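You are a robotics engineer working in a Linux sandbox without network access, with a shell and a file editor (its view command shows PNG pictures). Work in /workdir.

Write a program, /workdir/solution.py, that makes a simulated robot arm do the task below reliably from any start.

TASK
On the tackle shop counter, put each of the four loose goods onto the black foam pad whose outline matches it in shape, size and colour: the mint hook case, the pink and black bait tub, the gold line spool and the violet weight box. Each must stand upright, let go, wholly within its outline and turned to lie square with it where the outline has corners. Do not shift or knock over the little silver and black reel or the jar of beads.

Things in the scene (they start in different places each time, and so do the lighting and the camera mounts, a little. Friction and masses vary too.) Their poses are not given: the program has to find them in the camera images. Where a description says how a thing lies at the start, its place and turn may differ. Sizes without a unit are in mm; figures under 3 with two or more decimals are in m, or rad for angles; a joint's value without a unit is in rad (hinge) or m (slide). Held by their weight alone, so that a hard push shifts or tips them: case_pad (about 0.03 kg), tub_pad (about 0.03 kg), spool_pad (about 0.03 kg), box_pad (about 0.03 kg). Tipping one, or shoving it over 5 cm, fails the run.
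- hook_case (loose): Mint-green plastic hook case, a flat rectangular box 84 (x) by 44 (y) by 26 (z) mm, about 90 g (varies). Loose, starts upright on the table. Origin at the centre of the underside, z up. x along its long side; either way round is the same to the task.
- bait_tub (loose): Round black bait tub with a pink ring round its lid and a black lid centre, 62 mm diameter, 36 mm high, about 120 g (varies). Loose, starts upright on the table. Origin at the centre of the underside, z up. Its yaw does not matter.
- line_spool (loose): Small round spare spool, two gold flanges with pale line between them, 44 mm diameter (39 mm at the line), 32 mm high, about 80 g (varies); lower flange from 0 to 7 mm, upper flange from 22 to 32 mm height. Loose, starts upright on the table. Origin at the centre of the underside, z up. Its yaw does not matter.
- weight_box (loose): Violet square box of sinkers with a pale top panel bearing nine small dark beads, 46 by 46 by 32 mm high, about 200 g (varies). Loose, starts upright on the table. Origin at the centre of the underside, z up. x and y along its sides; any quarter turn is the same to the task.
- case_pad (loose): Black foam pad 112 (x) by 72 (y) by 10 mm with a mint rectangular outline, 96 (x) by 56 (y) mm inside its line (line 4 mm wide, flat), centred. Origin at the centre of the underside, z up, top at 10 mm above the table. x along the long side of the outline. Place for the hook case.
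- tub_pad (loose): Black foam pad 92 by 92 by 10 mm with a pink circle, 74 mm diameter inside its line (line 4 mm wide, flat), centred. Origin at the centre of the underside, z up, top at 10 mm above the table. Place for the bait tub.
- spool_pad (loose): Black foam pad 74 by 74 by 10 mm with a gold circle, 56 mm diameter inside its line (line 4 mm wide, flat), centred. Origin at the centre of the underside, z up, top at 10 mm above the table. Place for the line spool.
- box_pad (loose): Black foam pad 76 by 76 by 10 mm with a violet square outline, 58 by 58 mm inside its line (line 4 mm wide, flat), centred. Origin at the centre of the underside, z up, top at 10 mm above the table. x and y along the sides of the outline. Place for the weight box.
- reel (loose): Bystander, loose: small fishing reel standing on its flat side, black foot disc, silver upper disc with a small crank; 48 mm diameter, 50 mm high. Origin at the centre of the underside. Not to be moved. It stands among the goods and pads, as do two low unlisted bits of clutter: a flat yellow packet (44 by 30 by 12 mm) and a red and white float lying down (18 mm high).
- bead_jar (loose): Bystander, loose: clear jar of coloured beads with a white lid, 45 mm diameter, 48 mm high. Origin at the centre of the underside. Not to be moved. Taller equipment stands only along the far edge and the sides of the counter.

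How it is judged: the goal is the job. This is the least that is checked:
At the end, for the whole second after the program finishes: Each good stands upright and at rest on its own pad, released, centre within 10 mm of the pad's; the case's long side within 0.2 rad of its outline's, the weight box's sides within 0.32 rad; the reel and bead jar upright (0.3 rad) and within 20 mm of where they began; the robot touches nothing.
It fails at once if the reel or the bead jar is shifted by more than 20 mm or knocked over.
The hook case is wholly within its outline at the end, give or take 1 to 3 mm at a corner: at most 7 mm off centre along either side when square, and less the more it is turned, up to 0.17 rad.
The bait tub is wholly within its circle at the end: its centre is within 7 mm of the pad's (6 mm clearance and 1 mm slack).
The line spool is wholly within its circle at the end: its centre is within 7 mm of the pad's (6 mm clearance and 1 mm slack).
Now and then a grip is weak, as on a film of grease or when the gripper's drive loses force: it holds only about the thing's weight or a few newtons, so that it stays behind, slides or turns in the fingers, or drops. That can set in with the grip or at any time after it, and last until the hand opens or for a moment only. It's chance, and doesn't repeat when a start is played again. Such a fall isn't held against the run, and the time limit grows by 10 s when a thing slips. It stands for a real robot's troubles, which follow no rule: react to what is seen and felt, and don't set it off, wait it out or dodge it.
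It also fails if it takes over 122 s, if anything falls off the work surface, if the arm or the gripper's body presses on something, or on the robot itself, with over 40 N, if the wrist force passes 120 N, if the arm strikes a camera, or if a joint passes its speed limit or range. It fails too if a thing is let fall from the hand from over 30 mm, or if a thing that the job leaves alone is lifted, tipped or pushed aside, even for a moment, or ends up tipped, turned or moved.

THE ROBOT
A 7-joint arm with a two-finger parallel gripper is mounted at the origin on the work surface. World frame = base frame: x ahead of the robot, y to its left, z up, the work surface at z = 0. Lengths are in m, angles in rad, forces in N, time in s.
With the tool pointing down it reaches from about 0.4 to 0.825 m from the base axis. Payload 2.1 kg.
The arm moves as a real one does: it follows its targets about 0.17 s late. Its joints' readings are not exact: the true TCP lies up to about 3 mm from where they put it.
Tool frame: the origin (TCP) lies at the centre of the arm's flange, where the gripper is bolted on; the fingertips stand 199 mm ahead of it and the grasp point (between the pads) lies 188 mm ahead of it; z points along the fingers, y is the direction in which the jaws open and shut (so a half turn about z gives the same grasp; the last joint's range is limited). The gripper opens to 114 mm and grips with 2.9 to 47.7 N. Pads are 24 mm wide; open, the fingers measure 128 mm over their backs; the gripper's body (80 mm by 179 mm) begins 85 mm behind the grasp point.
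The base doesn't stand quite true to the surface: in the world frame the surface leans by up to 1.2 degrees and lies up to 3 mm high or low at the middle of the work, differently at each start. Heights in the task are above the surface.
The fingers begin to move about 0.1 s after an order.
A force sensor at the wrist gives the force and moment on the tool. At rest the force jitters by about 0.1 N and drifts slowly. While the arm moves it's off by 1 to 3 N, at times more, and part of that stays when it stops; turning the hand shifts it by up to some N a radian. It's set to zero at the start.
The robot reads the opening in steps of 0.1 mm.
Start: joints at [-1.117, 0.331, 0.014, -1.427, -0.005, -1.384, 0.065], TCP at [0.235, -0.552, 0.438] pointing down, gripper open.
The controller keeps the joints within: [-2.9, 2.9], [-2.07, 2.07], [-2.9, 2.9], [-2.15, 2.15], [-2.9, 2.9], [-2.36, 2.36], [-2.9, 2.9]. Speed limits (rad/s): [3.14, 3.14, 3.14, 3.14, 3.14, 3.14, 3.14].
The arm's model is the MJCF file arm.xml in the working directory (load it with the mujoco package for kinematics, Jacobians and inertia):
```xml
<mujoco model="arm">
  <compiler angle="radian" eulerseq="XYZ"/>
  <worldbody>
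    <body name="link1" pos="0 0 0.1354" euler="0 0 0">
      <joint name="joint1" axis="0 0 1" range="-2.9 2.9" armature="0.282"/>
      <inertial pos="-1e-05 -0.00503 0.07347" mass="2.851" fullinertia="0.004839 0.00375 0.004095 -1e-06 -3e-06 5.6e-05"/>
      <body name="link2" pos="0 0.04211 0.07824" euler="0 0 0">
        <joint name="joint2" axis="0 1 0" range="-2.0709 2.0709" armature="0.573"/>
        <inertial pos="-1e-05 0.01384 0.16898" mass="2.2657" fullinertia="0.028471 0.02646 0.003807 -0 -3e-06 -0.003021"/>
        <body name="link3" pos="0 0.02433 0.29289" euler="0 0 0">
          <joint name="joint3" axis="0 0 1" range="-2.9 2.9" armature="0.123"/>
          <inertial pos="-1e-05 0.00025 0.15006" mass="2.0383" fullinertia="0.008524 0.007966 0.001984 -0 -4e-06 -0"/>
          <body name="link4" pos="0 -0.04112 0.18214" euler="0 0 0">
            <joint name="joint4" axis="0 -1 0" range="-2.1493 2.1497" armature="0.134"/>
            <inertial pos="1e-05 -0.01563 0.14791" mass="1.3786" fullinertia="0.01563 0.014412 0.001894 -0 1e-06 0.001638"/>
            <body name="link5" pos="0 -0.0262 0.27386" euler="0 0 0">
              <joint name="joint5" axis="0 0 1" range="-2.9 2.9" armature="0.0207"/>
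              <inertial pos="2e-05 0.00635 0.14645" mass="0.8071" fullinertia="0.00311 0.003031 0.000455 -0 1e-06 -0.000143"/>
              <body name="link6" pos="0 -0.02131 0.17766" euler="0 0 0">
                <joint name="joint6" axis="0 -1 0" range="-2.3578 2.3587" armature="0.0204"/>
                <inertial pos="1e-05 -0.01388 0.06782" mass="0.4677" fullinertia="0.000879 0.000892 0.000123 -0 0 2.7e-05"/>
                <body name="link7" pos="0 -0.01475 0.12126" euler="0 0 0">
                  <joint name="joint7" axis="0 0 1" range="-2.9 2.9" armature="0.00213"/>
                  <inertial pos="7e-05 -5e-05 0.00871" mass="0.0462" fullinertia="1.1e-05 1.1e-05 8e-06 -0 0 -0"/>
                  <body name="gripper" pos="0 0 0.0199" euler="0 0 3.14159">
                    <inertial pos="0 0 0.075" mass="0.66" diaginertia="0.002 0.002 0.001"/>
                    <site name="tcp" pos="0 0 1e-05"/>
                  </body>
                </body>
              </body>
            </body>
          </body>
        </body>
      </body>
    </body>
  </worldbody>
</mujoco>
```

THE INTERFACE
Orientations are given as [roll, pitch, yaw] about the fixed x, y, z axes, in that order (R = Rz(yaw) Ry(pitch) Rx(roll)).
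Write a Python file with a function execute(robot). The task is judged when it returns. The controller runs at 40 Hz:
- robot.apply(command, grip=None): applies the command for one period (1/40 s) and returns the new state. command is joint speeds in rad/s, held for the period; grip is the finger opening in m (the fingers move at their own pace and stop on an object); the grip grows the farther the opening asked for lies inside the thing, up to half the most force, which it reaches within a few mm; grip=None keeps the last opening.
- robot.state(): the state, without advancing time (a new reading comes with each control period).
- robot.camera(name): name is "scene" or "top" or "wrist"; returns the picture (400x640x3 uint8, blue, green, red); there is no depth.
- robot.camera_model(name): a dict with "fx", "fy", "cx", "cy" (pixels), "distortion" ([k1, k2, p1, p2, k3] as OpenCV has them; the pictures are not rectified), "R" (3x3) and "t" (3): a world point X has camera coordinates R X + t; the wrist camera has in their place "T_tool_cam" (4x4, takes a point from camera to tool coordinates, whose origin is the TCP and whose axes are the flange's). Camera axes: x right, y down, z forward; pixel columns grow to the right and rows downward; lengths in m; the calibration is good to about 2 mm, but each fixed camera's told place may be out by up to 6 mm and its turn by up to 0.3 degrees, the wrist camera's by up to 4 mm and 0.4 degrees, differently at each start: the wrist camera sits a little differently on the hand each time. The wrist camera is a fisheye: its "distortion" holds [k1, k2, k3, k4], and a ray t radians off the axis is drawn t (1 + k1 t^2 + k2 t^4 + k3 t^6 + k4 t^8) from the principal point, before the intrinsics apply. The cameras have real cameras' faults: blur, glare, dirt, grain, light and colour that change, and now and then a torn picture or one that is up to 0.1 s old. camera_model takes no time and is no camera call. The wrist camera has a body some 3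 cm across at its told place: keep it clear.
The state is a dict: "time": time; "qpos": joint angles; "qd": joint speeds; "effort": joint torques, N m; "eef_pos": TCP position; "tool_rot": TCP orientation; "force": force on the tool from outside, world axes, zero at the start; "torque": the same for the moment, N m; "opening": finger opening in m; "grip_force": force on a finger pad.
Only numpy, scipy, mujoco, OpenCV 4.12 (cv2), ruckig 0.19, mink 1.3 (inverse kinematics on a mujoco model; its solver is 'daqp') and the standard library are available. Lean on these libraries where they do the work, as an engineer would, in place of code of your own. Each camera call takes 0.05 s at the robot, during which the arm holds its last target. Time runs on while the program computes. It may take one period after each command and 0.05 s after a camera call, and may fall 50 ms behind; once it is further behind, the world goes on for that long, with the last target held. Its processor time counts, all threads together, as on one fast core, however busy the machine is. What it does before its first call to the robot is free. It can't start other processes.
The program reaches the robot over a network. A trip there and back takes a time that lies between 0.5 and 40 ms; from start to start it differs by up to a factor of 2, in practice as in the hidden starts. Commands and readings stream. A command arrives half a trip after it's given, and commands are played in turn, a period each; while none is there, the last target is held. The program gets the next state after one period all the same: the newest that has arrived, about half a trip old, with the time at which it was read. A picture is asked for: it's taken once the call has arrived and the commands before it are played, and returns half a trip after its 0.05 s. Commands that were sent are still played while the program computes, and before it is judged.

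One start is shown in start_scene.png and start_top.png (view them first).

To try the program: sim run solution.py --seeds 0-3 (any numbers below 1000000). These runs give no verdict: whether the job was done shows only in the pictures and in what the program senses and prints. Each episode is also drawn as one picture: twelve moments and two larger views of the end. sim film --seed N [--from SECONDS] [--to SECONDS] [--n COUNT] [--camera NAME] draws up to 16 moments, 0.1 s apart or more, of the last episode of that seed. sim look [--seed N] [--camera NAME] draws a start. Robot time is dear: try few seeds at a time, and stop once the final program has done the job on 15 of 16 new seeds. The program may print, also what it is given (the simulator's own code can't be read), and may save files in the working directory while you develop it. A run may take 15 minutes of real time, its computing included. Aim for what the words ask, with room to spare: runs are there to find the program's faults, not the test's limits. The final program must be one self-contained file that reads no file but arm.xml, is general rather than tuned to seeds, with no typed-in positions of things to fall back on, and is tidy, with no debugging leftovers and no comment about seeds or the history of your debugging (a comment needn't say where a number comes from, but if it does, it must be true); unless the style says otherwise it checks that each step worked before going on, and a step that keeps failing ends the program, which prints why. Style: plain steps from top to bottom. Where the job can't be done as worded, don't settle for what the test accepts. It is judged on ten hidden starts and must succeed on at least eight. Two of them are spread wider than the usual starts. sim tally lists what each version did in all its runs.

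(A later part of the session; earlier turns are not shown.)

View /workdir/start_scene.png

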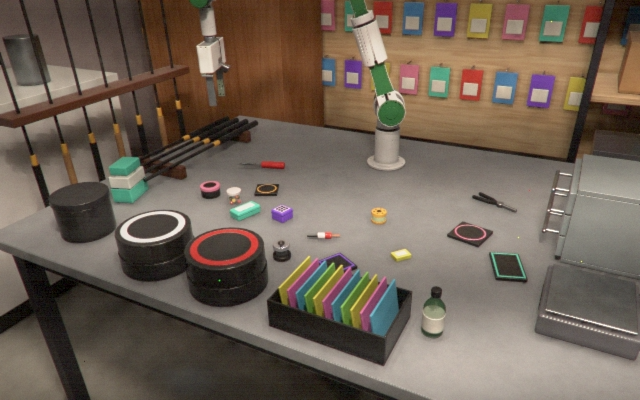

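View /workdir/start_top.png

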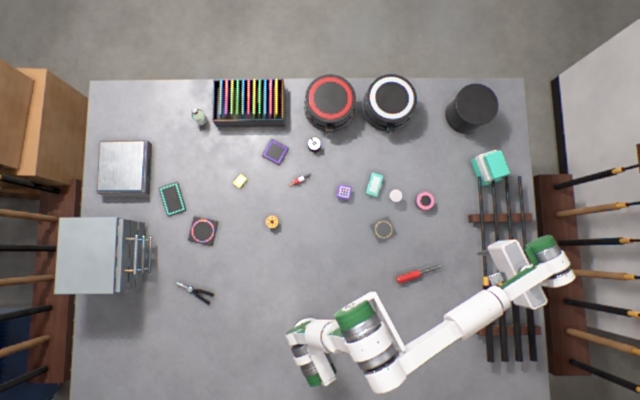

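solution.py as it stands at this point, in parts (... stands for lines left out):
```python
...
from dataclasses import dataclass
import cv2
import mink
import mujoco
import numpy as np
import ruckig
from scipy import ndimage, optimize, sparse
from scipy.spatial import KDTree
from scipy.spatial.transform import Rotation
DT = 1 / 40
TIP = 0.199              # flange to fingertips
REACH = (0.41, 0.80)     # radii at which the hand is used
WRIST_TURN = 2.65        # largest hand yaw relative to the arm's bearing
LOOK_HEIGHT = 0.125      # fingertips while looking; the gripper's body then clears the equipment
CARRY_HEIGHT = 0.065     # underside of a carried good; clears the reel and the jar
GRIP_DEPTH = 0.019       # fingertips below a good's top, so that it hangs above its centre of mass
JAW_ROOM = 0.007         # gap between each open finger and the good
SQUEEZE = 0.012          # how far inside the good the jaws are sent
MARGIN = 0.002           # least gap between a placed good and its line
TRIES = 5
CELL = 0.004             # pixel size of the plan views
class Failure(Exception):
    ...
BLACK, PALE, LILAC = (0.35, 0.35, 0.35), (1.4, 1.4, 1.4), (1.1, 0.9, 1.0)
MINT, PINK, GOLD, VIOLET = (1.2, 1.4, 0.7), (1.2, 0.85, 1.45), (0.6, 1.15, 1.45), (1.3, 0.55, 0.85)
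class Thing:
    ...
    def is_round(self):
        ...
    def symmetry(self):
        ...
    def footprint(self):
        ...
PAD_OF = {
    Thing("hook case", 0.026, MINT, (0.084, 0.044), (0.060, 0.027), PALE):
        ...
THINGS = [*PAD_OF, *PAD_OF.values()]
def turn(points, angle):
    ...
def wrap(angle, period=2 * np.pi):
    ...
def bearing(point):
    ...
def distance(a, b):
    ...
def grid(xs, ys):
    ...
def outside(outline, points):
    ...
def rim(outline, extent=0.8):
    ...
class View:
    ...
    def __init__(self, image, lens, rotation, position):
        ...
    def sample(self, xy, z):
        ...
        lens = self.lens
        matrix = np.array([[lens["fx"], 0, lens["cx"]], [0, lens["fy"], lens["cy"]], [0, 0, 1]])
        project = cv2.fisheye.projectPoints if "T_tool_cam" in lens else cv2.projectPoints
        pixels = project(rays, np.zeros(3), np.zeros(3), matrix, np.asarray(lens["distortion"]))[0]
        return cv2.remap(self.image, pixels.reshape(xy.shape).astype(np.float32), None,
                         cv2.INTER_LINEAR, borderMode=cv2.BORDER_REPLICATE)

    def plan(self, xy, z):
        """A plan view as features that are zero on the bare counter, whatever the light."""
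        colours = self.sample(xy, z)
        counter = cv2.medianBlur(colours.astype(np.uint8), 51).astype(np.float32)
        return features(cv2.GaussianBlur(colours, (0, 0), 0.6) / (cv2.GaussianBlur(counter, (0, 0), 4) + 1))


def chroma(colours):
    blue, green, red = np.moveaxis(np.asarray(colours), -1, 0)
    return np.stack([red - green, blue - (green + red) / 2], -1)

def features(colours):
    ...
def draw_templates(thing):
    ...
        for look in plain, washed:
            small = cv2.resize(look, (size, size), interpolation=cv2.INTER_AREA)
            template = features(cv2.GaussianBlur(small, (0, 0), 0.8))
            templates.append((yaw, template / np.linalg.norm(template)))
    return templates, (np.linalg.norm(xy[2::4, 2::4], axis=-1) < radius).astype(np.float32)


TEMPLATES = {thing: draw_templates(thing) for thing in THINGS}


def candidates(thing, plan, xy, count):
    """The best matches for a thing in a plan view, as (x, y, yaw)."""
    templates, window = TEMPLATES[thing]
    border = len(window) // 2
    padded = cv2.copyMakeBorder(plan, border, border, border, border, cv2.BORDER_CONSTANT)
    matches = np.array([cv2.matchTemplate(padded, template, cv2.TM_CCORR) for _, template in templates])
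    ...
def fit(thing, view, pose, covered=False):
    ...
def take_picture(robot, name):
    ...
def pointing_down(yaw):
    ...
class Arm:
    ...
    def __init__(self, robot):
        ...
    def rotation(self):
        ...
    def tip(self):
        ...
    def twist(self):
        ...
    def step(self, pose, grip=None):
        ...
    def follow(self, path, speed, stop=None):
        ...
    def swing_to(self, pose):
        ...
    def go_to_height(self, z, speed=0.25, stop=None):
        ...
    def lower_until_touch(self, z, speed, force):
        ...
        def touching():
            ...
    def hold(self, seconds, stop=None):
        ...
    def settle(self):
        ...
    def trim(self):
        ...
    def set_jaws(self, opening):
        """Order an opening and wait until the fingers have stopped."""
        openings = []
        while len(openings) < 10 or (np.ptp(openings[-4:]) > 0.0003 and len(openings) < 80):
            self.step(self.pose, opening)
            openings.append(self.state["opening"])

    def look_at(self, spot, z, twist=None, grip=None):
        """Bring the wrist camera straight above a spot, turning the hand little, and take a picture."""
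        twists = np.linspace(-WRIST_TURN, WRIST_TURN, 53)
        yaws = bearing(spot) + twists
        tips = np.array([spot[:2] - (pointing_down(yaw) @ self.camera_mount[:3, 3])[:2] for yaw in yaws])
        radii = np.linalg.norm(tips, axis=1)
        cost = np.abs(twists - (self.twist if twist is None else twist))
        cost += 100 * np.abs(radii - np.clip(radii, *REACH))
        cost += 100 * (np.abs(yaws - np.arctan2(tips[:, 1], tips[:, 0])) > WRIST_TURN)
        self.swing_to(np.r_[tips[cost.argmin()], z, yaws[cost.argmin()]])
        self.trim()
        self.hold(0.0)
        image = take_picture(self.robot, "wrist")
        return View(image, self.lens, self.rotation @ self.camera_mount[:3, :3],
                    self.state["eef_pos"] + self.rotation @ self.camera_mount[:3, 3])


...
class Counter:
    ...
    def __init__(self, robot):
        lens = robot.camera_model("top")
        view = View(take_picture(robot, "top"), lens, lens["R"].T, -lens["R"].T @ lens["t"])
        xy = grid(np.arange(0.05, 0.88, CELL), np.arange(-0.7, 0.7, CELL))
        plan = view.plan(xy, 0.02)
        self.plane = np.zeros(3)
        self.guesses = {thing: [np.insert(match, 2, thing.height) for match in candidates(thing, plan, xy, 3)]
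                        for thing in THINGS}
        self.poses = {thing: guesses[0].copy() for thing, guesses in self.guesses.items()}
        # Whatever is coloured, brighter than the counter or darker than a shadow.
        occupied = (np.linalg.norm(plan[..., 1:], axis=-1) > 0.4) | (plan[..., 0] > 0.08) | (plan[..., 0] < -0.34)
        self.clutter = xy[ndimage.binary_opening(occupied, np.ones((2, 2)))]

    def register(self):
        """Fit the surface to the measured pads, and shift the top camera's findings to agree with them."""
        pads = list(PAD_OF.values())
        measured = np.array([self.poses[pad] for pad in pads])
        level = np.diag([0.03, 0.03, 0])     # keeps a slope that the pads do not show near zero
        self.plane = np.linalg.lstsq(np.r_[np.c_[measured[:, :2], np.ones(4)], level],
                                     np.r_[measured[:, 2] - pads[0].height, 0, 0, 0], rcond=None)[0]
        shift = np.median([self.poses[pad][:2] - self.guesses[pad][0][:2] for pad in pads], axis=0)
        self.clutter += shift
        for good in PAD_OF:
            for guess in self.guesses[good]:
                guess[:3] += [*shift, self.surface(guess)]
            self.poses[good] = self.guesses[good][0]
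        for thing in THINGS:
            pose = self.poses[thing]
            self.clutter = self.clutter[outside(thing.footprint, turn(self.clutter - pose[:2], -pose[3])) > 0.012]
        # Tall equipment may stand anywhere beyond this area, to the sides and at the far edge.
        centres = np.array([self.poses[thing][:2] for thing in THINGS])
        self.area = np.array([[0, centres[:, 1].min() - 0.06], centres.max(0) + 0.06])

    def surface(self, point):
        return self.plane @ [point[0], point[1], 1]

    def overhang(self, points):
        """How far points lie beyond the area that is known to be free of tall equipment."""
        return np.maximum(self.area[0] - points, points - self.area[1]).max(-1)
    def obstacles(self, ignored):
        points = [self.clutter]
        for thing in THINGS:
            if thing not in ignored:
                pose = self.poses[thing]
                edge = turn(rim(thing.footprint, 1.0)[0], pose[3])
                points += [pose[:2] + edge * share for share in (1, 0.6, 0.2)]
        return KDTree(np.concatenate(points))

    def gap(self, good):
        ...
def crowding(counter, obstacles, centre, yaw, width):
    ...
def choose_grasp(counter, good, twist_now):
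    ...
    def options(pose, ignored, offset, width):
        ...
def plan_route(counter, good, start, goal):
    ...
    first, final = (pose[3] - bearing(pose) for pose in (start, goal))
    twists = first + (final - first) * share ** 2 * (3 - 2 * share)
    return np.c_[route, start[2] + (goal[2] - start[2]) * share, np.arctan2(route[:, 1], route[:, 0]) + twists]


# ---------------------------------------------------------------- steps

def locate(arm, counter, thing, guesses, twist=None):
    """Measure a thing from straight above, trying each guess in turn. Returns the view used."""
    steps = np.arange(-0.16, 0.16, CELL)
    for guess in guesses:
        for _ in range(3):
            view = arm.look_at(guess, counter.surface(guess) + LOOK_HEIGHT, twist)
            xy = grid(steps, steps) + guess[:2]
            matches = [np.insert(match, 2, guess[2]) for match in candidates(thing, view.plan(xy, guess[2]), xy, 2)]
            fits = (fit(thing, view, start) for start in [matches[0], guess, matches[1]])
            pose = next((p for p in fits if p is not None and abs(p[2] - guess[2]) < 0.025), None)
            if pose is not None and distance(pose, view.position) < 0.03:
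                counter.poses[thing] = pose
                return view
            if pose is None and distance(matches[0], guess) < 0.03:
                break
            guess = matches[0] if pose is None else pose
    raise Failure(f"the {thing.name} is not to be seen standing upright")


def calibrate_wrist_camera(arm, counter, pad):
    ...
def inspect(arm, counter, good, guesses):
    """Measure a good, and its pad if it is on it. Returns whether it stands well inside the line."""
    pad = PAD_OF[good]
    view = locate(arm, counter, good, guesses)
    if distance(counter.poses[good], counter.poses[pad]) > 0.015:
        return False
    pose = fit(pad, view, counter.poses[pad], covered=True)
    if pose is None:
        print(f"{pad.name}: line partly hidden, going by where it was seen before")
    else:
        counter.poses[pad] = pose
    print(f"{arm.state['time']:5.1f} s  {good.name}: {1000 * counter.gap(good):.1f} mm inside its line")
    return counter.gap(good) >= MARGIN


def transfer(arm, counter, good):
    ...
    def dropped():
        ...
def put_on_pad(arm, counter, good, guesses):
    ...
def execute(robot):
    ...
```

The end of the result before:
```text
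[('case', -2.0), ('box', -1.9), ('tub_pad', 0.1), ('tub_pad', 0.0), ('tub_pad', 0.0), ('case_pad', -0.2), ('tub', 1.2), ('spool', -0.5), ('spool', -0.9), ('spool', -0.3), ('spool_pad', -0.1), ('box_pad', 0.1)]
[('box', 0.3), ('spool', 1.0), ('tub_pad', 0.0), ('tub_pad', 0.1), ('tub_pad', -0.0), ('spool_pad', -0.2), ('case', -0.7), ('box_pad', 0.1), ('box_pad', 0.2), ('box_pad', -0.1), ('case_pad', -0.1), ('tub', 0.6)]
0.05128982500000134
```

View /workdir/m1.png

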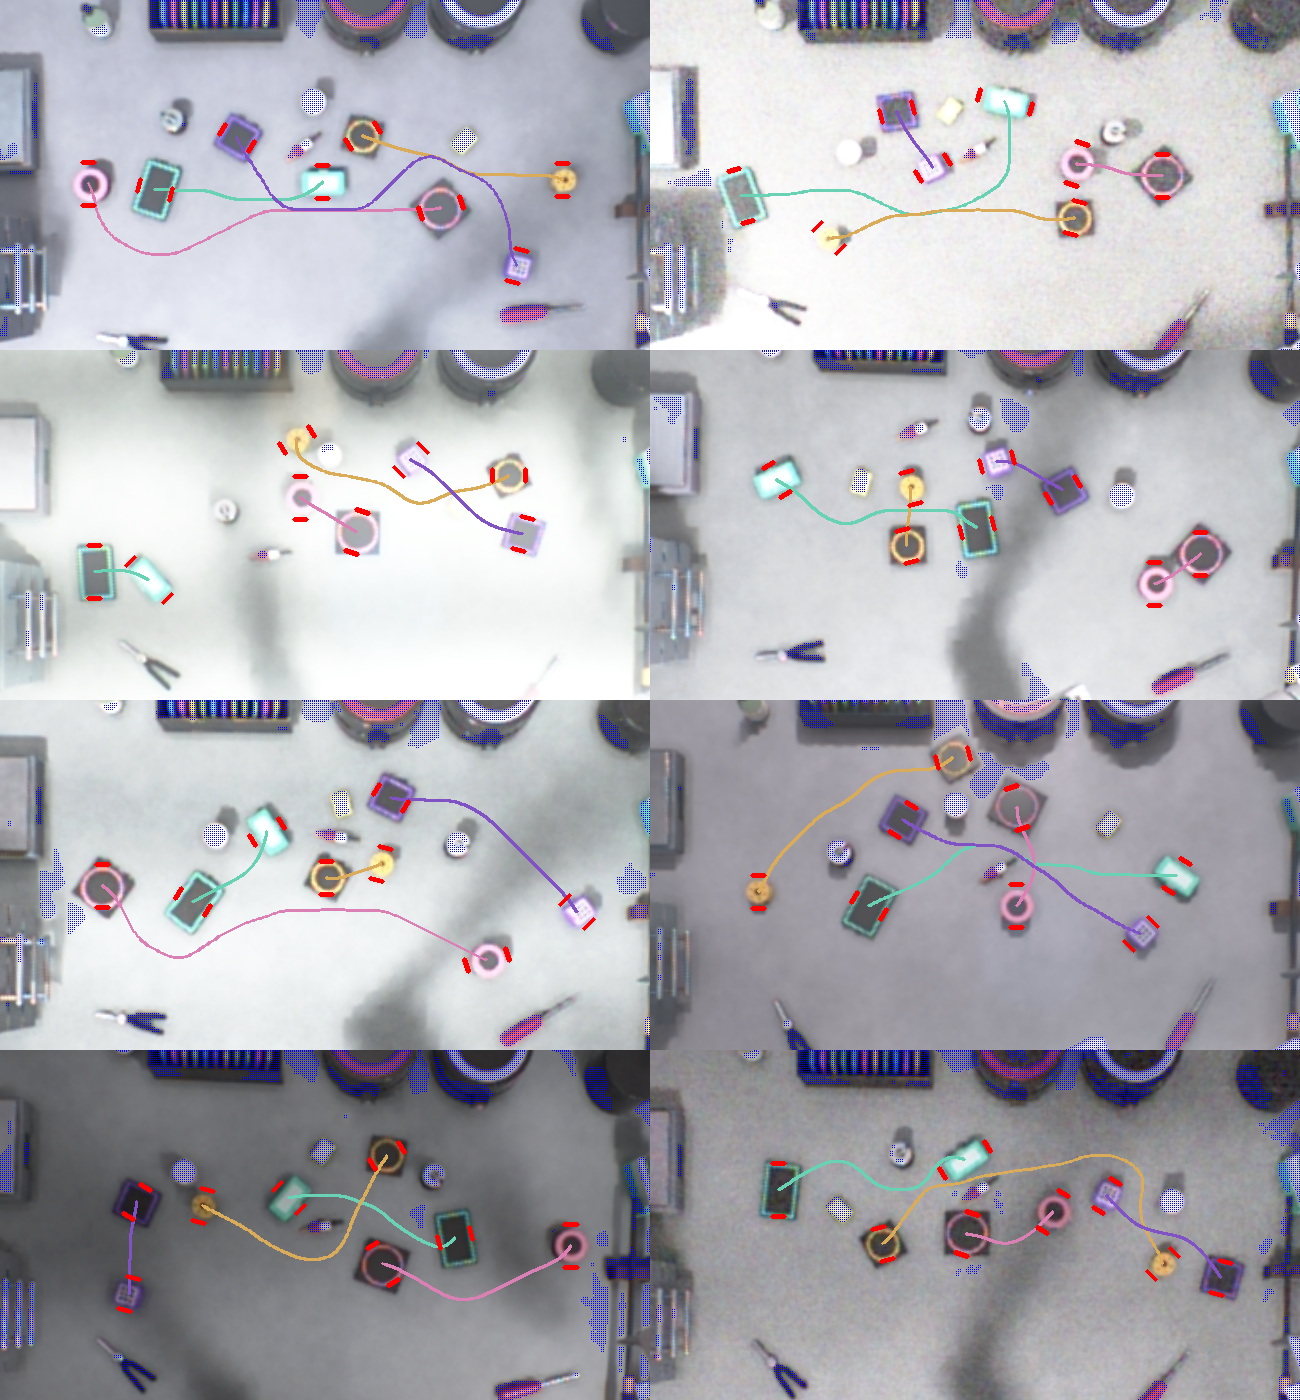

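```bash
cd /workdir; python - <<'E'
s=open('solution.py').read()
s=s.replace('''    def plan(self, xy, z):
        """A plan view as features that are zero on the bare counter, whatever the light."""
        colours = self.sample(xy, z)
        counter = cv2.medianBlur(colours.astype(np.uint8), 51).astype(np.float32)
        return features(cv2.GaussianBlur(colours, (0, 0), 0.6) / (cv2.GaussianBlur(counter, (0, 0), 4) + 1))
''','''    def plan(self, xy, z, window=51):
        """A plan view as features that are zero on the bare counter, whatever the light."""
        colours = self.sample(xy, z)
        counter = cv2.medianBlur(colours.astype(np.uint8), window).astype(np.float32)
        return features(cv2.GaussianBlur(colours, (0, 0), 0.6) / (cv2.GaussianBlur(counter, (0, 0), 2) + 0.5))

    def occupied(self, xy, z):
        """The points that are coloured, brighter than their surroundings or darker than a shadow."""
        plan = self.plan(xy, z, window=27)
        light, colour = plan[..., 0], np.linalg.norm(plan[..., 1:], axis=-1)
        highlight = cv2.morphologyEx(light, cv2.MORPH_TOPHAT, np.ones((15, 15)))
        grain = np.median(np.abs(light - cv2.GaussianBlur(light, (0, 0), 2)))
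        bright = (light > 0.025 + 3 * grain) & (highlight > 0.04 + 8 * grain)
        mask = bright | (light < -0.32) | (colour > 0.15 + 3 * np.median(colour))
        return xy[ndimage.binary_opening(mask, np.ones((2, 2)))]
''')
a=s.index("        # Whatever is coloured, brighter");b=s.index("    def register")
s=s[:a]+"        self.clutter = view.occupied(xy, 0.02)\n\n"+s[b:]
a=s.index("        for thing in THINGS:\n            pose = self.poses[thing]\n            self.clutter");b=s.index("        # Tall equipment may")
s=s[:a]+"        self.clutter = self.unexplained(self.clutter)\n"+s[b:]
s=s.replace('''    def surface(self, point):''','''    def unexplained(self, points):
        """Those of the points that belong to no good and no pad."""
        for thing, pose in self.poses.items():
            points = points[outside(thing.footprint, turn(points - pose[:2], -pose[3])) > 0.012]
        return points

    def note_clutter(self, view):
        """Add what stands close under the wrist camera, where its own fingers are out of sight."""
        centre = view.position[:2]
        points = view.occupied(NEARBY + centre, self.surface(centre) + 0.02)
        points = points[np.linalg.norm(points - centre, axis=1) < 0.08]
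        self.clutter = np.r_[self.clutter, self.unexplained(points)]

    def surface(self, point):''')
s=s.replace('''TEMPLATES = {thing: draw_templates(thing) for thing in THINGS}
''','''TEMPLATES = {thing: draw_templates(thing) for thing in THINGS}
NEARBY = grid(np.arange(-0.16, 0.16, CELL), np.arange(-0.16, 0.16, CELL))
''')
s=s.replace("    steps = np.arange(-0.16, 0.16, CELL)\n    for guess","    for guess").replace("xy = grid(steps, steps) + guess[:2]","xy = NEARBY + guess[:2]")
s=s.replace('''    if distance(counter.poses[good], counter.poses[pad]) > 0.015:
        return False''','''    counter.note_clutter(view)
    if distance(counter.poses[good], counter.poses[pad]) > 0.015:
        return False''')
s=s.replace("        self.hold(0.0)\n","").replace(", twist=None, grip=None):",", twist=None):")
open('solution.py','w').write(s)
E
python dev/t2.py
```

View /workdir/m1.png

```text
[('case', -2.0), ('box', -1.9), ('tub_pad', 0.1), ('tub_pad', 0.0), ('tub_pad', 0.0), ('case_pad', -0.2), ('tub', 1.2), ('spool', -0.5), ('spool', -0.9), ('spool', -0.3), ('spool_pad', -0.1), ('box_pad', 0.1)]
[('box', 0.3), ('spool', 1.0), ('tub_pad', 0.0), ('tub_pad', 0.1), ('tub_pad', -0.0), ('spool_pad', -0.2), ('case', -0.7), ('box_pad', 0.1), ('box_pad', 0.2), ('box_pad', -0.1), ('case_pad', -0.1), ('tub', 0.6)]
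0.0716066909999995
```

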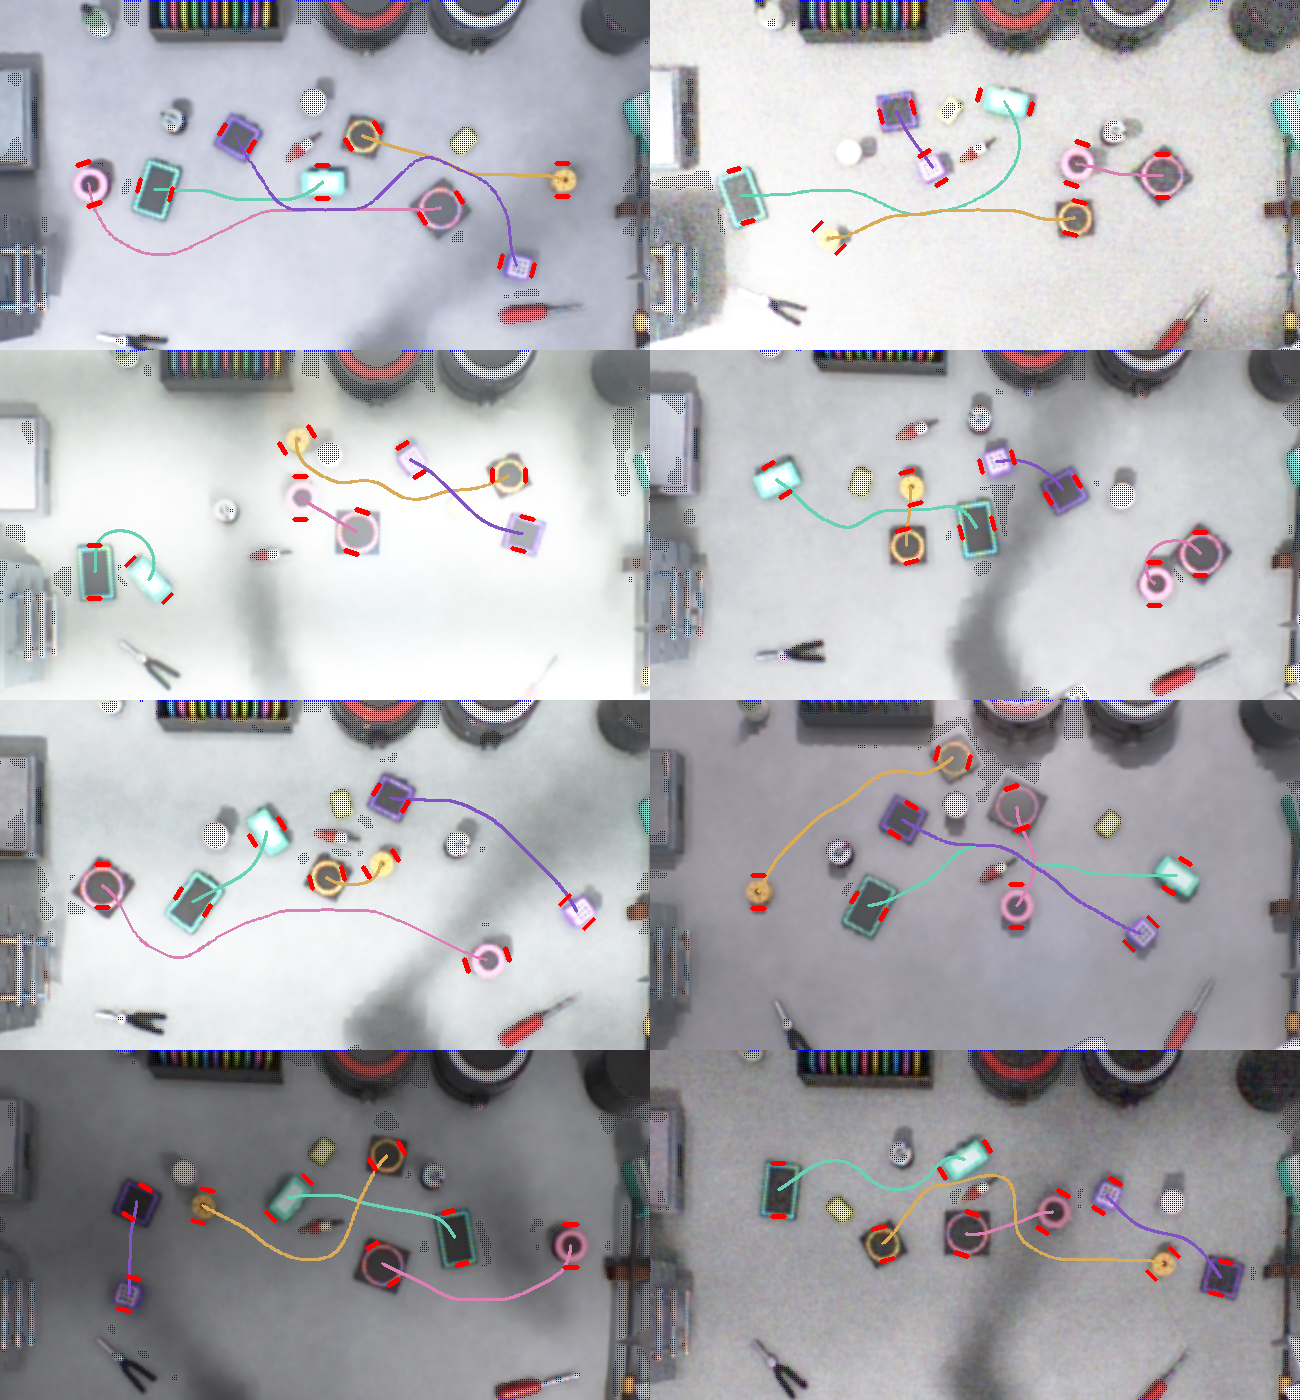

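```bash
cd /workdir; python - <<'E'
s=open('solution.py').read()
s=s.replace("def plan(self, xy, z, window=51)","def plan(self, xy, z)").replace("astype(np.uint8), window)","astype(np.uint8), 51)").replace("(counter, (0, 0), 2)","(counter, (0, 0), 4)")
a=s.index("        plan = self.plan(xy, z, window=27)");b=s.index("        return xy[ndimage.binary")
s=s[:a]+'''        plan = self.plan(xy, z)
        light, colour = plan[..., 0], np.linalg.norm(plan[..., 1:], axis=-1)
        surroundings = cv2.resize(ndimage.percentile_filter(light[::3, ::3], 70, size=11), light.shape[::-1])
        grain = np.median(np.abs(light - cv2.GaussianBlur(light, (0, 0), 2)))
        mask = (light > surroundings + 0.025 + 2 * grain) | (light < surroundings - 0.36)
        mask |= colour > 0.15 + 3 * np.median(colour)
'''+s[b:]
open('solution.py','w').write(s)
E
python dev/t2.py; cat solution.py dev/wrap.py > dbg.py; sim run dbg.py --seeds 0-1
```

View /workdir/m1.png

```text
[('case', -2.0), ('box', -1.9), ('tub_pad', 0.1), ('tub_pad', 0.0), ('tub_pad', 0.0), ('case_pad', -0.2), ('tub', 1.2), ('spool', -0.5), ('spool', -0.9), ('spool', -0.3), ('spool_pad', -0.1), ('box_pad', 0.1)]
[('box', 0.3), ('spool', 1.0), ('tub_pad', 0.0), ('tub_pad', 0.1), ('tub_pad', -0.0), ('spool_pad', -0.2), ('case', -0.7), ('box_pad', 0.1), ('box_pad', 0.2), ('box_pad', -0.1), ('case_pad', -0.1), ('tub', 0.6)]
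0.05060241300000001
seed 0: ran (66.46 s, 0.84 s of it while the program computed)
  peaks (forces smoothed over 0.04 s; joint_speed as a share of its limit): {'wrist_N': 7.31, 'joint_speed': 0.64}
  printed:
       transfer line spool 12.2-19.2 [0.591 0.216 0.039 0.   ] dz -1.1 end dz -1.1 open 43.4 F 23.9
     21.4 s  line spool: 5.0 mm inside its line
       transfer bait tub 23.1-31.8 [ 0.413  0.106  0.045 -0.   ] dz 1.0 end dz 1.4 open 61.5 F 23.9
     34.0 s  bait tub: 4.4 mm inside its line
       transfer weight box 35.7-46.3 [ 0.439 -0.208  0.034  0.437] dz -2.3 end dz -1.6 open 45.9 F 23.8
     48.5 s  weight box: 4.8 mm inside its line
       transfer hook case 52.1-62.7 [ 0.523 -0.415  0.027 -0.039] dz -1.2 end dz -1.2 open 83.8 F 23.9
     64.9 s  hook case: 5.7 mm inside its line
    all four goods are on their pads
    dev/run_13874.pkl
seed 1: ran (64.36 s, 0.55 s of it while the program computed)
  peaks (forces smoothed over 0.04 s; joint_speed as a share of its limit): {'wrist_N': 8.05, 'joint_speed': 0.65}
  printed:
       transfer bait tub 11.3-20.8 [0.486 0.477 0.041 0.   ] dz 3.0 end dz 3.0 open 61.5 F 23.9
     22.9 s  bait tub: 3.8 mm inside its line
       transfer weight box 24.6-35.2 [ 0.31  -0.383  0.037  1.304] dz -0.2 end dz -0.7 open 45.9 F 23.8
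     37.3 s  weight box: 5.3 mm inside its line
       transfer hook case 38.9-47.1 [0.486 0.011 0.029 1.571] dz 0.2 end dz 0.2 open 44.0 F 23.8
     49.4 s  hook case: 5.1 mm inside its line
       transfer line spool 52.3-60.4 [ 0.484 -0.479  0.035 -0.   ] dz 0.7 end dz -0.2 open 43.4 F 23.8
     62.8 s  line spool: 5.2 mm inside its line
    all four goods are on their pads
    dev/run_8476.pkl
seed 0 drawn, picture: /workdir/pics/film_5_0.png
seed 1 drawn, picture: /workdir/pics/film_5_1.png
2 run
```

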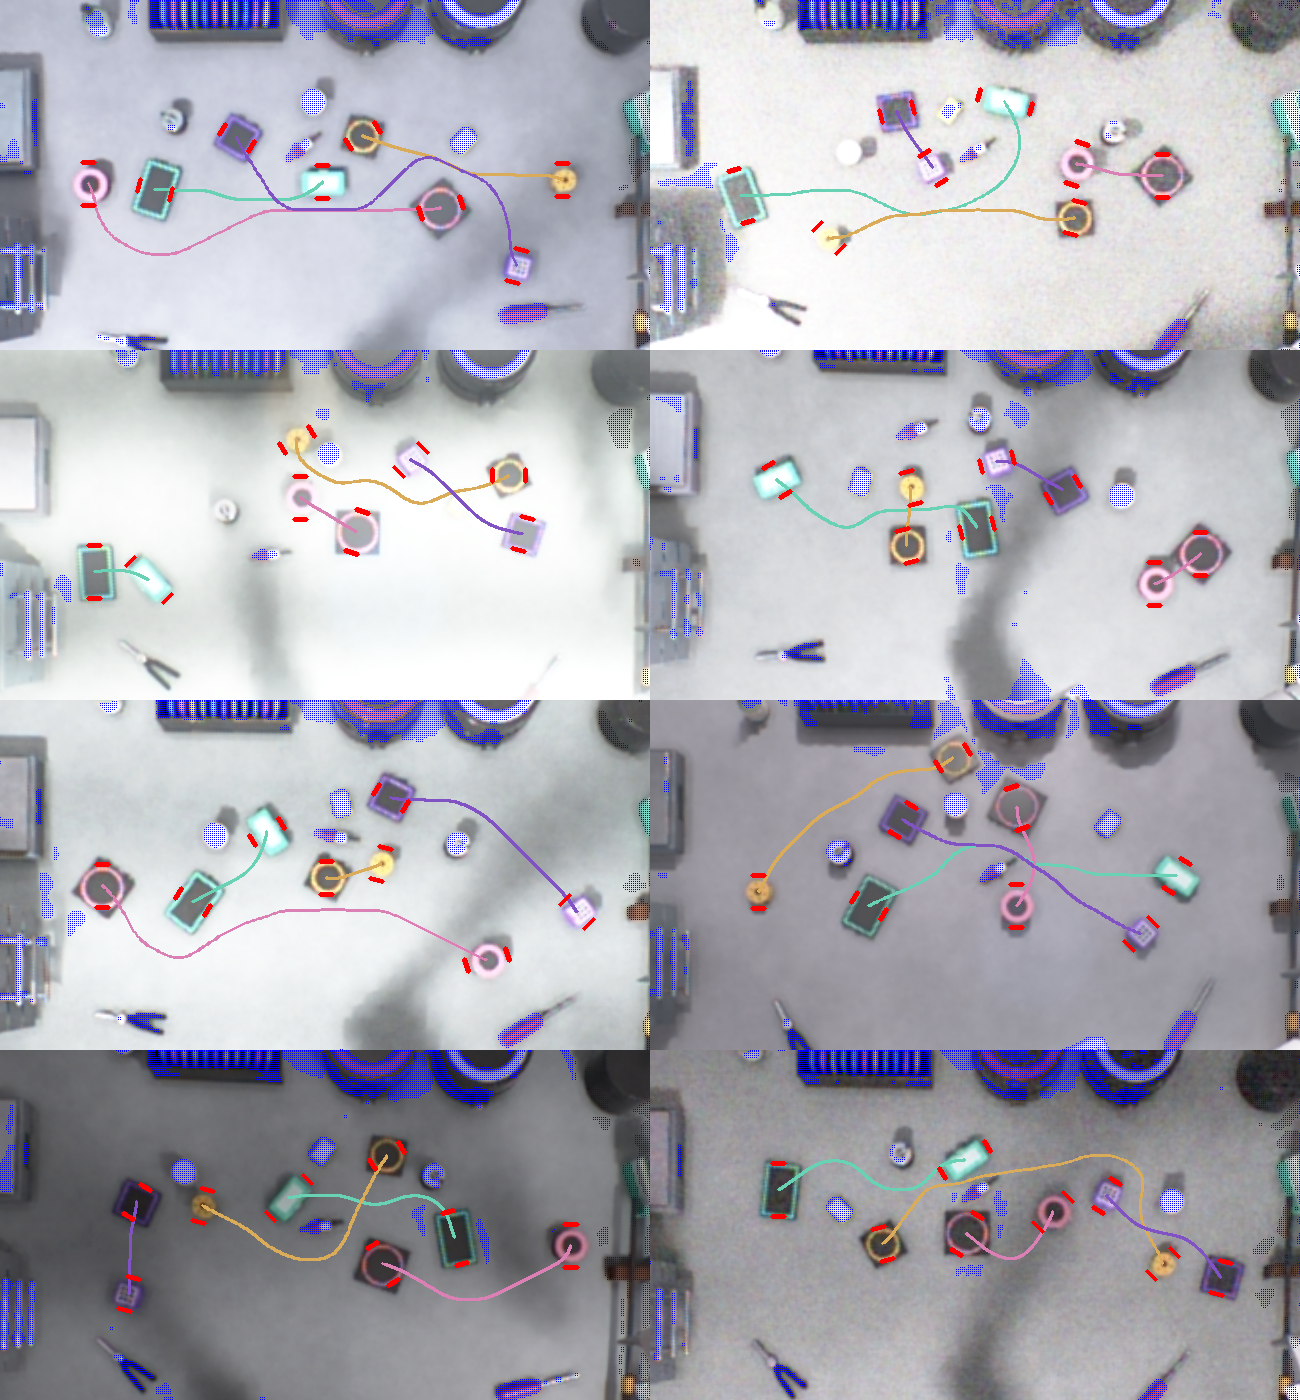

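View /workdir/pics/film_5_0.png

```bash
cd /workdir; cat > dev/show.py <<'E'
import sys,pickle;sys.path.insert(0,'.')
from solution import *
N={t.name:t for t in THINGS};tiles=[]
for f in sys.argv[1:]:
    L=pickle.load(open(f,'rb'))
    for i,(im,lens,R,p) in enumerate(L['views']):
        if i<5: continue
        v=View(im.astype('f4'),lens,R,p);F=[x for x in L['fits'] if x[1]==i];ok=[x for x in F if x[4] is not None]
        z=(ok[0][4] if ok else F[0][2])[2];g=np.arange(-.075,.075,.0007)
        o=v.sample(grid(g,g)+p[:2],z);o=np.clip(o*200/np.percentile(o,98),0,255).astype('u1')
        for n,_,_,cov,q in ok:
            for ol in N[n].outer,N[n].inner:
                for e in (turn(rim(ol)[0],q[3])+q[:2]-p[:2])[::2]*(p[2]-z)/(p[2]-q[2]):
                    o[tuple(np.clip(np.round((e+.075)/.0007).astype(int),0,len(g)-1))]=(0,0,255) if not cov else (255,255,0)
        cv2.putText(o,f'{i} {"ok" if ok else "NONE"}',(3,12),0,.4,(0,255,255));tiles.append(o)
while len(tiles)%8: tiles.append(tiles[0]*0)
cv2.imwrite('m1.png',np.vstack([np.hstack(tiles[i:i+8]) for i in range(0,len(tiles),8)]))
E
python dev/show.py dev/run_13874.pkl dev/run_8476.pkl
python -c "
import pickle,numpy as np
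np.set_printoptions(precision=1,suppress=True,linewidth=150)
L=pickle.load(open('dev/run_13874.pkl','rb'))
for p,s,g in L['states']:
  if 45.2<s['time']<47: print(round(s['time'],2),p[:3]*1e3,(s['eef_pos']-[0,0,.199])*1e3,s['force'],s['opening'],round(s['grip_force'],1))
"
```

View /workdir/m1.png

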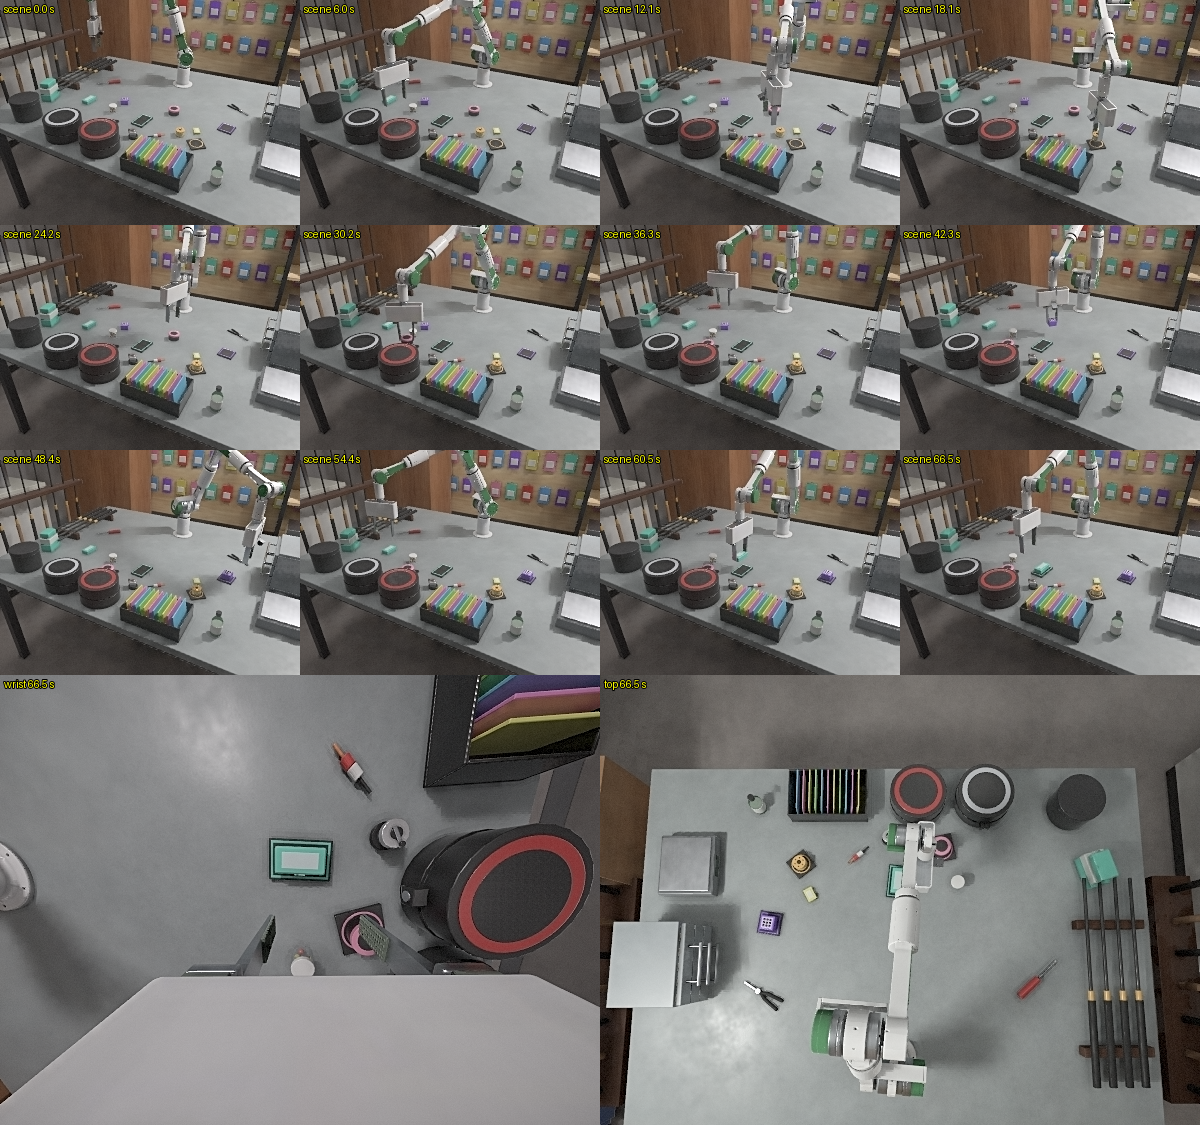

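```text
45.21 [431.5 412.   55. ] [431.4 412.   57. ] [ 0.9 -0.5 -1.4] 0.045899999999999996 23.8
45.23 [431.5 412.   54.3] [431.4 411.9  56.8] [ 0.7 -0.6 -1.5] 0.045899999999999996 23.8
45.26 [431.5 412.   53.7] [431.3 411.9  56.5] [ 1.  -0.2 -1.6] 0.045899999999999996 23.8
45.28 [431.5 412.   53.1] [431.2 411.9  56.1] [ 0.9  0.  -1.6] 0.045899999999999996 23.8
45.31 [431.5 412.   52.5] [431.2 411.8  55.7] [ 0.8  0.2 -1.9] 0.045899999999999996 23.8
45.33 [431.5 412.   51.8] [431.1 411.7  55.2] [ 1.2 -0.  -1.9] 0.045899999999999996 23.8
45.36 [431.5 412.   51.2] [431.  411.6  54.7] [ 0.9 -0.5 -1.7] 0.045899999999999996 23.8
45.38 [431.5 412.   50.6] [431.  411.6  54.1] [ 1.  -0.5 -1.8] 0.045899999999999996 23.8
45.41 [431.5 412.   50. ] [431.  411.6  53.5] [ 1.  -0.1 -1.8] 0.045899999999999996 23.8
45.43 [431.5 412.   49.3] [431.  411.6  53. ] [ 0.7 -0.7 -1.9] 0.045899999999999996 23.8
45.46 [431.5 412.   48.7] [431.  411.7  52.4] [ 0.8 -0.3 -1.9] 0.045899999999999996 23.8
45.48 [431.5 412.   48.1] [431.  411.6  51.8] [ 0.6 -0.7 -1.6] 0.045899999999999996 23.8
45.51 [431.5 412.   47.5] [431.  411.6  51.2] [ 0.8 -0.7 -1.6] 0.045899999999999996 23.8
45.53 [431.5 412.   46.8] [431.  411.6  50.6] [ 0.7 -0.6 -1.8] 0.045899999999999996 23.8
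45.56 [431.5 412.   46.2] [431.  411.6  50. ] [ 0.7 -0.9 -1.7] 0.045899999999999996 23.8
45.58 [431.5 412.   45.6] [431.  411.6  49.3] [ 1.  -0.6 -1.8] 0.045899999999999996 23.8
45.61 [431.5 412.   45. ] [431.  411.6  48.7] [ 0.6 -0.7 -2. ] 0.045899999999999996 23.8
45.63 [431.5 412.   44.3] [431.  411.6  48.1] [ 1.  -0.1 -1.7] 0.045899999999999996 23.8
45.66 [431.5 412.   43.7] [431.  411.6  47.5] [ 0.8 -0.  -1.8] 0.045899999999999996 23.8
45.68 [431.5 412.   43.1] [431.  411.6  46.9] [ 0.6 -0.3 -1.7] 0.045899999999999996 23.8
45.71 [431.5 412.   42.5] [431.  411.6  46.3] [ 0.7 -0.1 -1.4] 0.045899999999999996 23.8
45.73 [431.5 412.   41.8] [431.  411.6  45.6] [ 0.9 -0.  -1.5] 0.045899999999999996 23.8
45.76 [431.5 412.   41.2] [431.  411.6  45. ] [ 0.7  0.  -1.6] 0.045899999999999996 23.8
45.78 [431.5 412.   40.6] [431.  411.6  44.4] [ 0.7 -0.2 -1.5] 0.045899999999999996 23.8
45.81 [431.5 412.   40. ] [431.  411.6  43.8] [ 0.8 -0.4 -1.5] 0.045899999999999996 23.8
45.83 [431.5 412.   39.3] [431.  411.6  43.2] [ 1.2 -0.5 -1.6] 0.045899999999999996 23.8
45.86 [431.5 412.   38.7] [431.  411.6  42.5] [ 1.1 -0.4 -1.7] 0.045899999999999996 23.8
45.88 [431.5 412.   38.1] [431.  411.6  41.9] [ 0.8 -0.6 -1.8] 0.045899999999999996 23.8
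45.91 [431.5 412.   37.5] [431.  411.6  41.3] [ 1.1 -0.6 -1.7] 0.045899999999999996 23.8
45.93 [431.5 412.   36.8] [431.  411.6  40.7] [ 0.7 -0.  -1.8] 0.045899999999999996 23.8
45.96 [431.5 412.   36.2] [431.  411.6  40. ] [ 1.1 -0.3 -2.1] 0.045899999999999996 23.8
45.98 [431.5 412.   35.6] [431.  411.6  39.4] [ 1.  -0.4 -2. ] 0.045899999999999996 23.8
46.01 [431.5 412.   35. ] [431.  411.6  38.8] [ 1.1 -0.3 -1.9] 0.045899999999999996 23.8
46.03 [431.5 412.   34.3] [431.  411.6  38.2] [ 1.1 -0.4 -1.9] 0.045899999999999996 23.8
46.06 [431.5 412.   33.7] [431.  411.6  37.5] [ 1.  -0.5 -1.6] 0.045899999999999996 23.8
46.08 [431.5 412.   33.1] [431.  411.6  36.9] [ 0.8 -0.6 -1.6] 0.045899999999999996 23.8
46.11 [431.5 412.   32.5] [431.  411.6  36.3] [ 0.8 -0.6 -1.6] 0.045899999999999996 23.8
46.13 [431.5 412.   31.8] [431.  411.6  35.7] [ 0.8 -0.2 -1.5] 0.045899999999999996 23.8
46.16 [431.5 412.   31.2] [431.  411.6  35. ] [ 1.  -0.2 -1.7] 0.045899999999999996 23.8
46.18 [431.5 412.   30.6] [431.  411.6  34.4] [ 1.  -0.4 -1.6] 0.045899999999999996 23.8
46.21 [431.5 412.   30. ] [431.  411.6  33.8] [ 1.1 -0.5 -1.5] 0.045899999999999996 23.8
46.23 [431.5 412.   29.3] [431.  411.6  33.2] [ 0.9 -0.4 -1.4] 0.045899999999999996 23.8
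46.26 [431.5 412.   28.8] [431.  411.6  32.6] [ 1.1 -0.5 -1.5] 0.045899999999999996 23.8
46.28 [431.5 412.   28.5] [431.  411.6  32.3] [ 0.6 -0.6  3.4] 0.045899999999999996 23.8
46.31 [431.5 412.   32.3] [431.  411.6  32.2] [ 0.4 -0.8  4.5] 0.045899999999999996 23.8
46.33 [431.5 412.   32.3] [431.1 411.7  32.3] [ 0.2 -0.3  5.2] 0.045899999999999996 23.8
46.36 [431.5 412.   32.3] [431.1 411.6  32.2] [ 0.1 -0.4  5.2] 0.045899999999999996 23.8
46.38 [431.5 412.   32.3] [431.1 411.7  32.2] [ 0.1 -0.5  6.4] 0.045899999999999996 23.8
46.41 [431.5 412.   32.3] [431.1 411.7  32.2] [ 0.3 -0.2  5.1] 0.045899999999999996 23.8
46.43 [431.5 412.   32.3] [431.1 411.6  31.9] [ 1.4  0.1 -0.2] 0.046818 0.0
46.46 [431.5 412.   32.3] [431.  411.5  31.5] [ 1.1  0.3 -1. ] 0.048858 0.0
46.48 [431.5 412.   32.3] [431.  411.5  31.5] [ 1.1 -0.1 -0.4] 0.051408 0.0
46.51 [431.5 412.   32.3] [430.9 411.5  31.6] [ 0.8 -0.1  0.2] 0.054264 0.0
46.53 [431.5 412.   32.3] [430.9 411.6  31.5] [ 0.9 -0.3 -0.1] 0.056508 0.0
46.56 [431.5 412.   32.3] [431.  411.6  31.4] [ 1.1 -0.3 -0.2] 0.057936 0.0
46.58 [431.5 412.   32.3] [431.1 411.6  31.5] [ 1.2 -0.7  0.3] 0.058752 0.0
46.61 [431.5 412.   32.3] [431.1 411.6  31.6] [ 1.3 -0.5  0.2] 0.05916 0.0
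46.63 [431.5 412.   32.3] [431.1 411.7  31.5] [ 1.2 -0.3 -0. ] 0.059466 0.0
46.66 [431.5 412.   32.3] [431.1 411.8  31.5] [ 0.9 -0.1  0.1] 0.05967 0.0
46.68 [431.5 412.   32.3] [431.2 411.8  31.6] [ 0.8 -0.3  0.2] 0.059772 0.0
46.71 [431.5 412.   32.3] [431.2 411.8  31.5] [1.1 0.1 0.2] 0.059772 0.0
46.73 [431.5 412.   32.3] [431.2 411.7  31.5] [ 0.5 -0.2  0.1] 0.059874 0.0
46.76 [431.5 412.   32.3] [431.1 411.7  31.5] [ 0.5 -0.1  0.3] 0.059874 0.0
46.78 [431.5 412.   32.5] [431.  411.6  31.5] [ 0.9 -0.1  0.1] 0.059874 0.0
46.81 [431.5 412.   33. ] [431.  411.6  31.5] [ 0.9 -0.3  0.2] 0.059874 0.0
46.83 [431.5 412.   34. ] [431.  411.6  31.5] [ 0.9 -0.3  0. ] 0.059874 0.0
46.86 [431.5 412.   35.6] [431.  411.6  31.5] [ 1.2 -0.2  0.2] 0.059874 0.0
46.88 [431.5 412.   37.9] [431.  411.6  31.5] [1.3 0.2 0. ] 0.059874 0.0
46.91 [431.5 412.   41.1] [430.9 411.5  31.5] [1.2 0.4 0.2] 0.059874 0.0
46.93 [431.5 412.   45.1] [430.8 411.3  31.5] [1.2 0.3 0. ] 0.059874 0.0
46.96 [431.5 412.   49.8] [430.5 411.   31.7] [ 1.2  0.5 -0.9] 0.059874 0.0
46.98 [431.5 412.   55.1] [430.2 410.7  32.5] [ 1.5  0.5 -1.2] 0.059874 0.0
```

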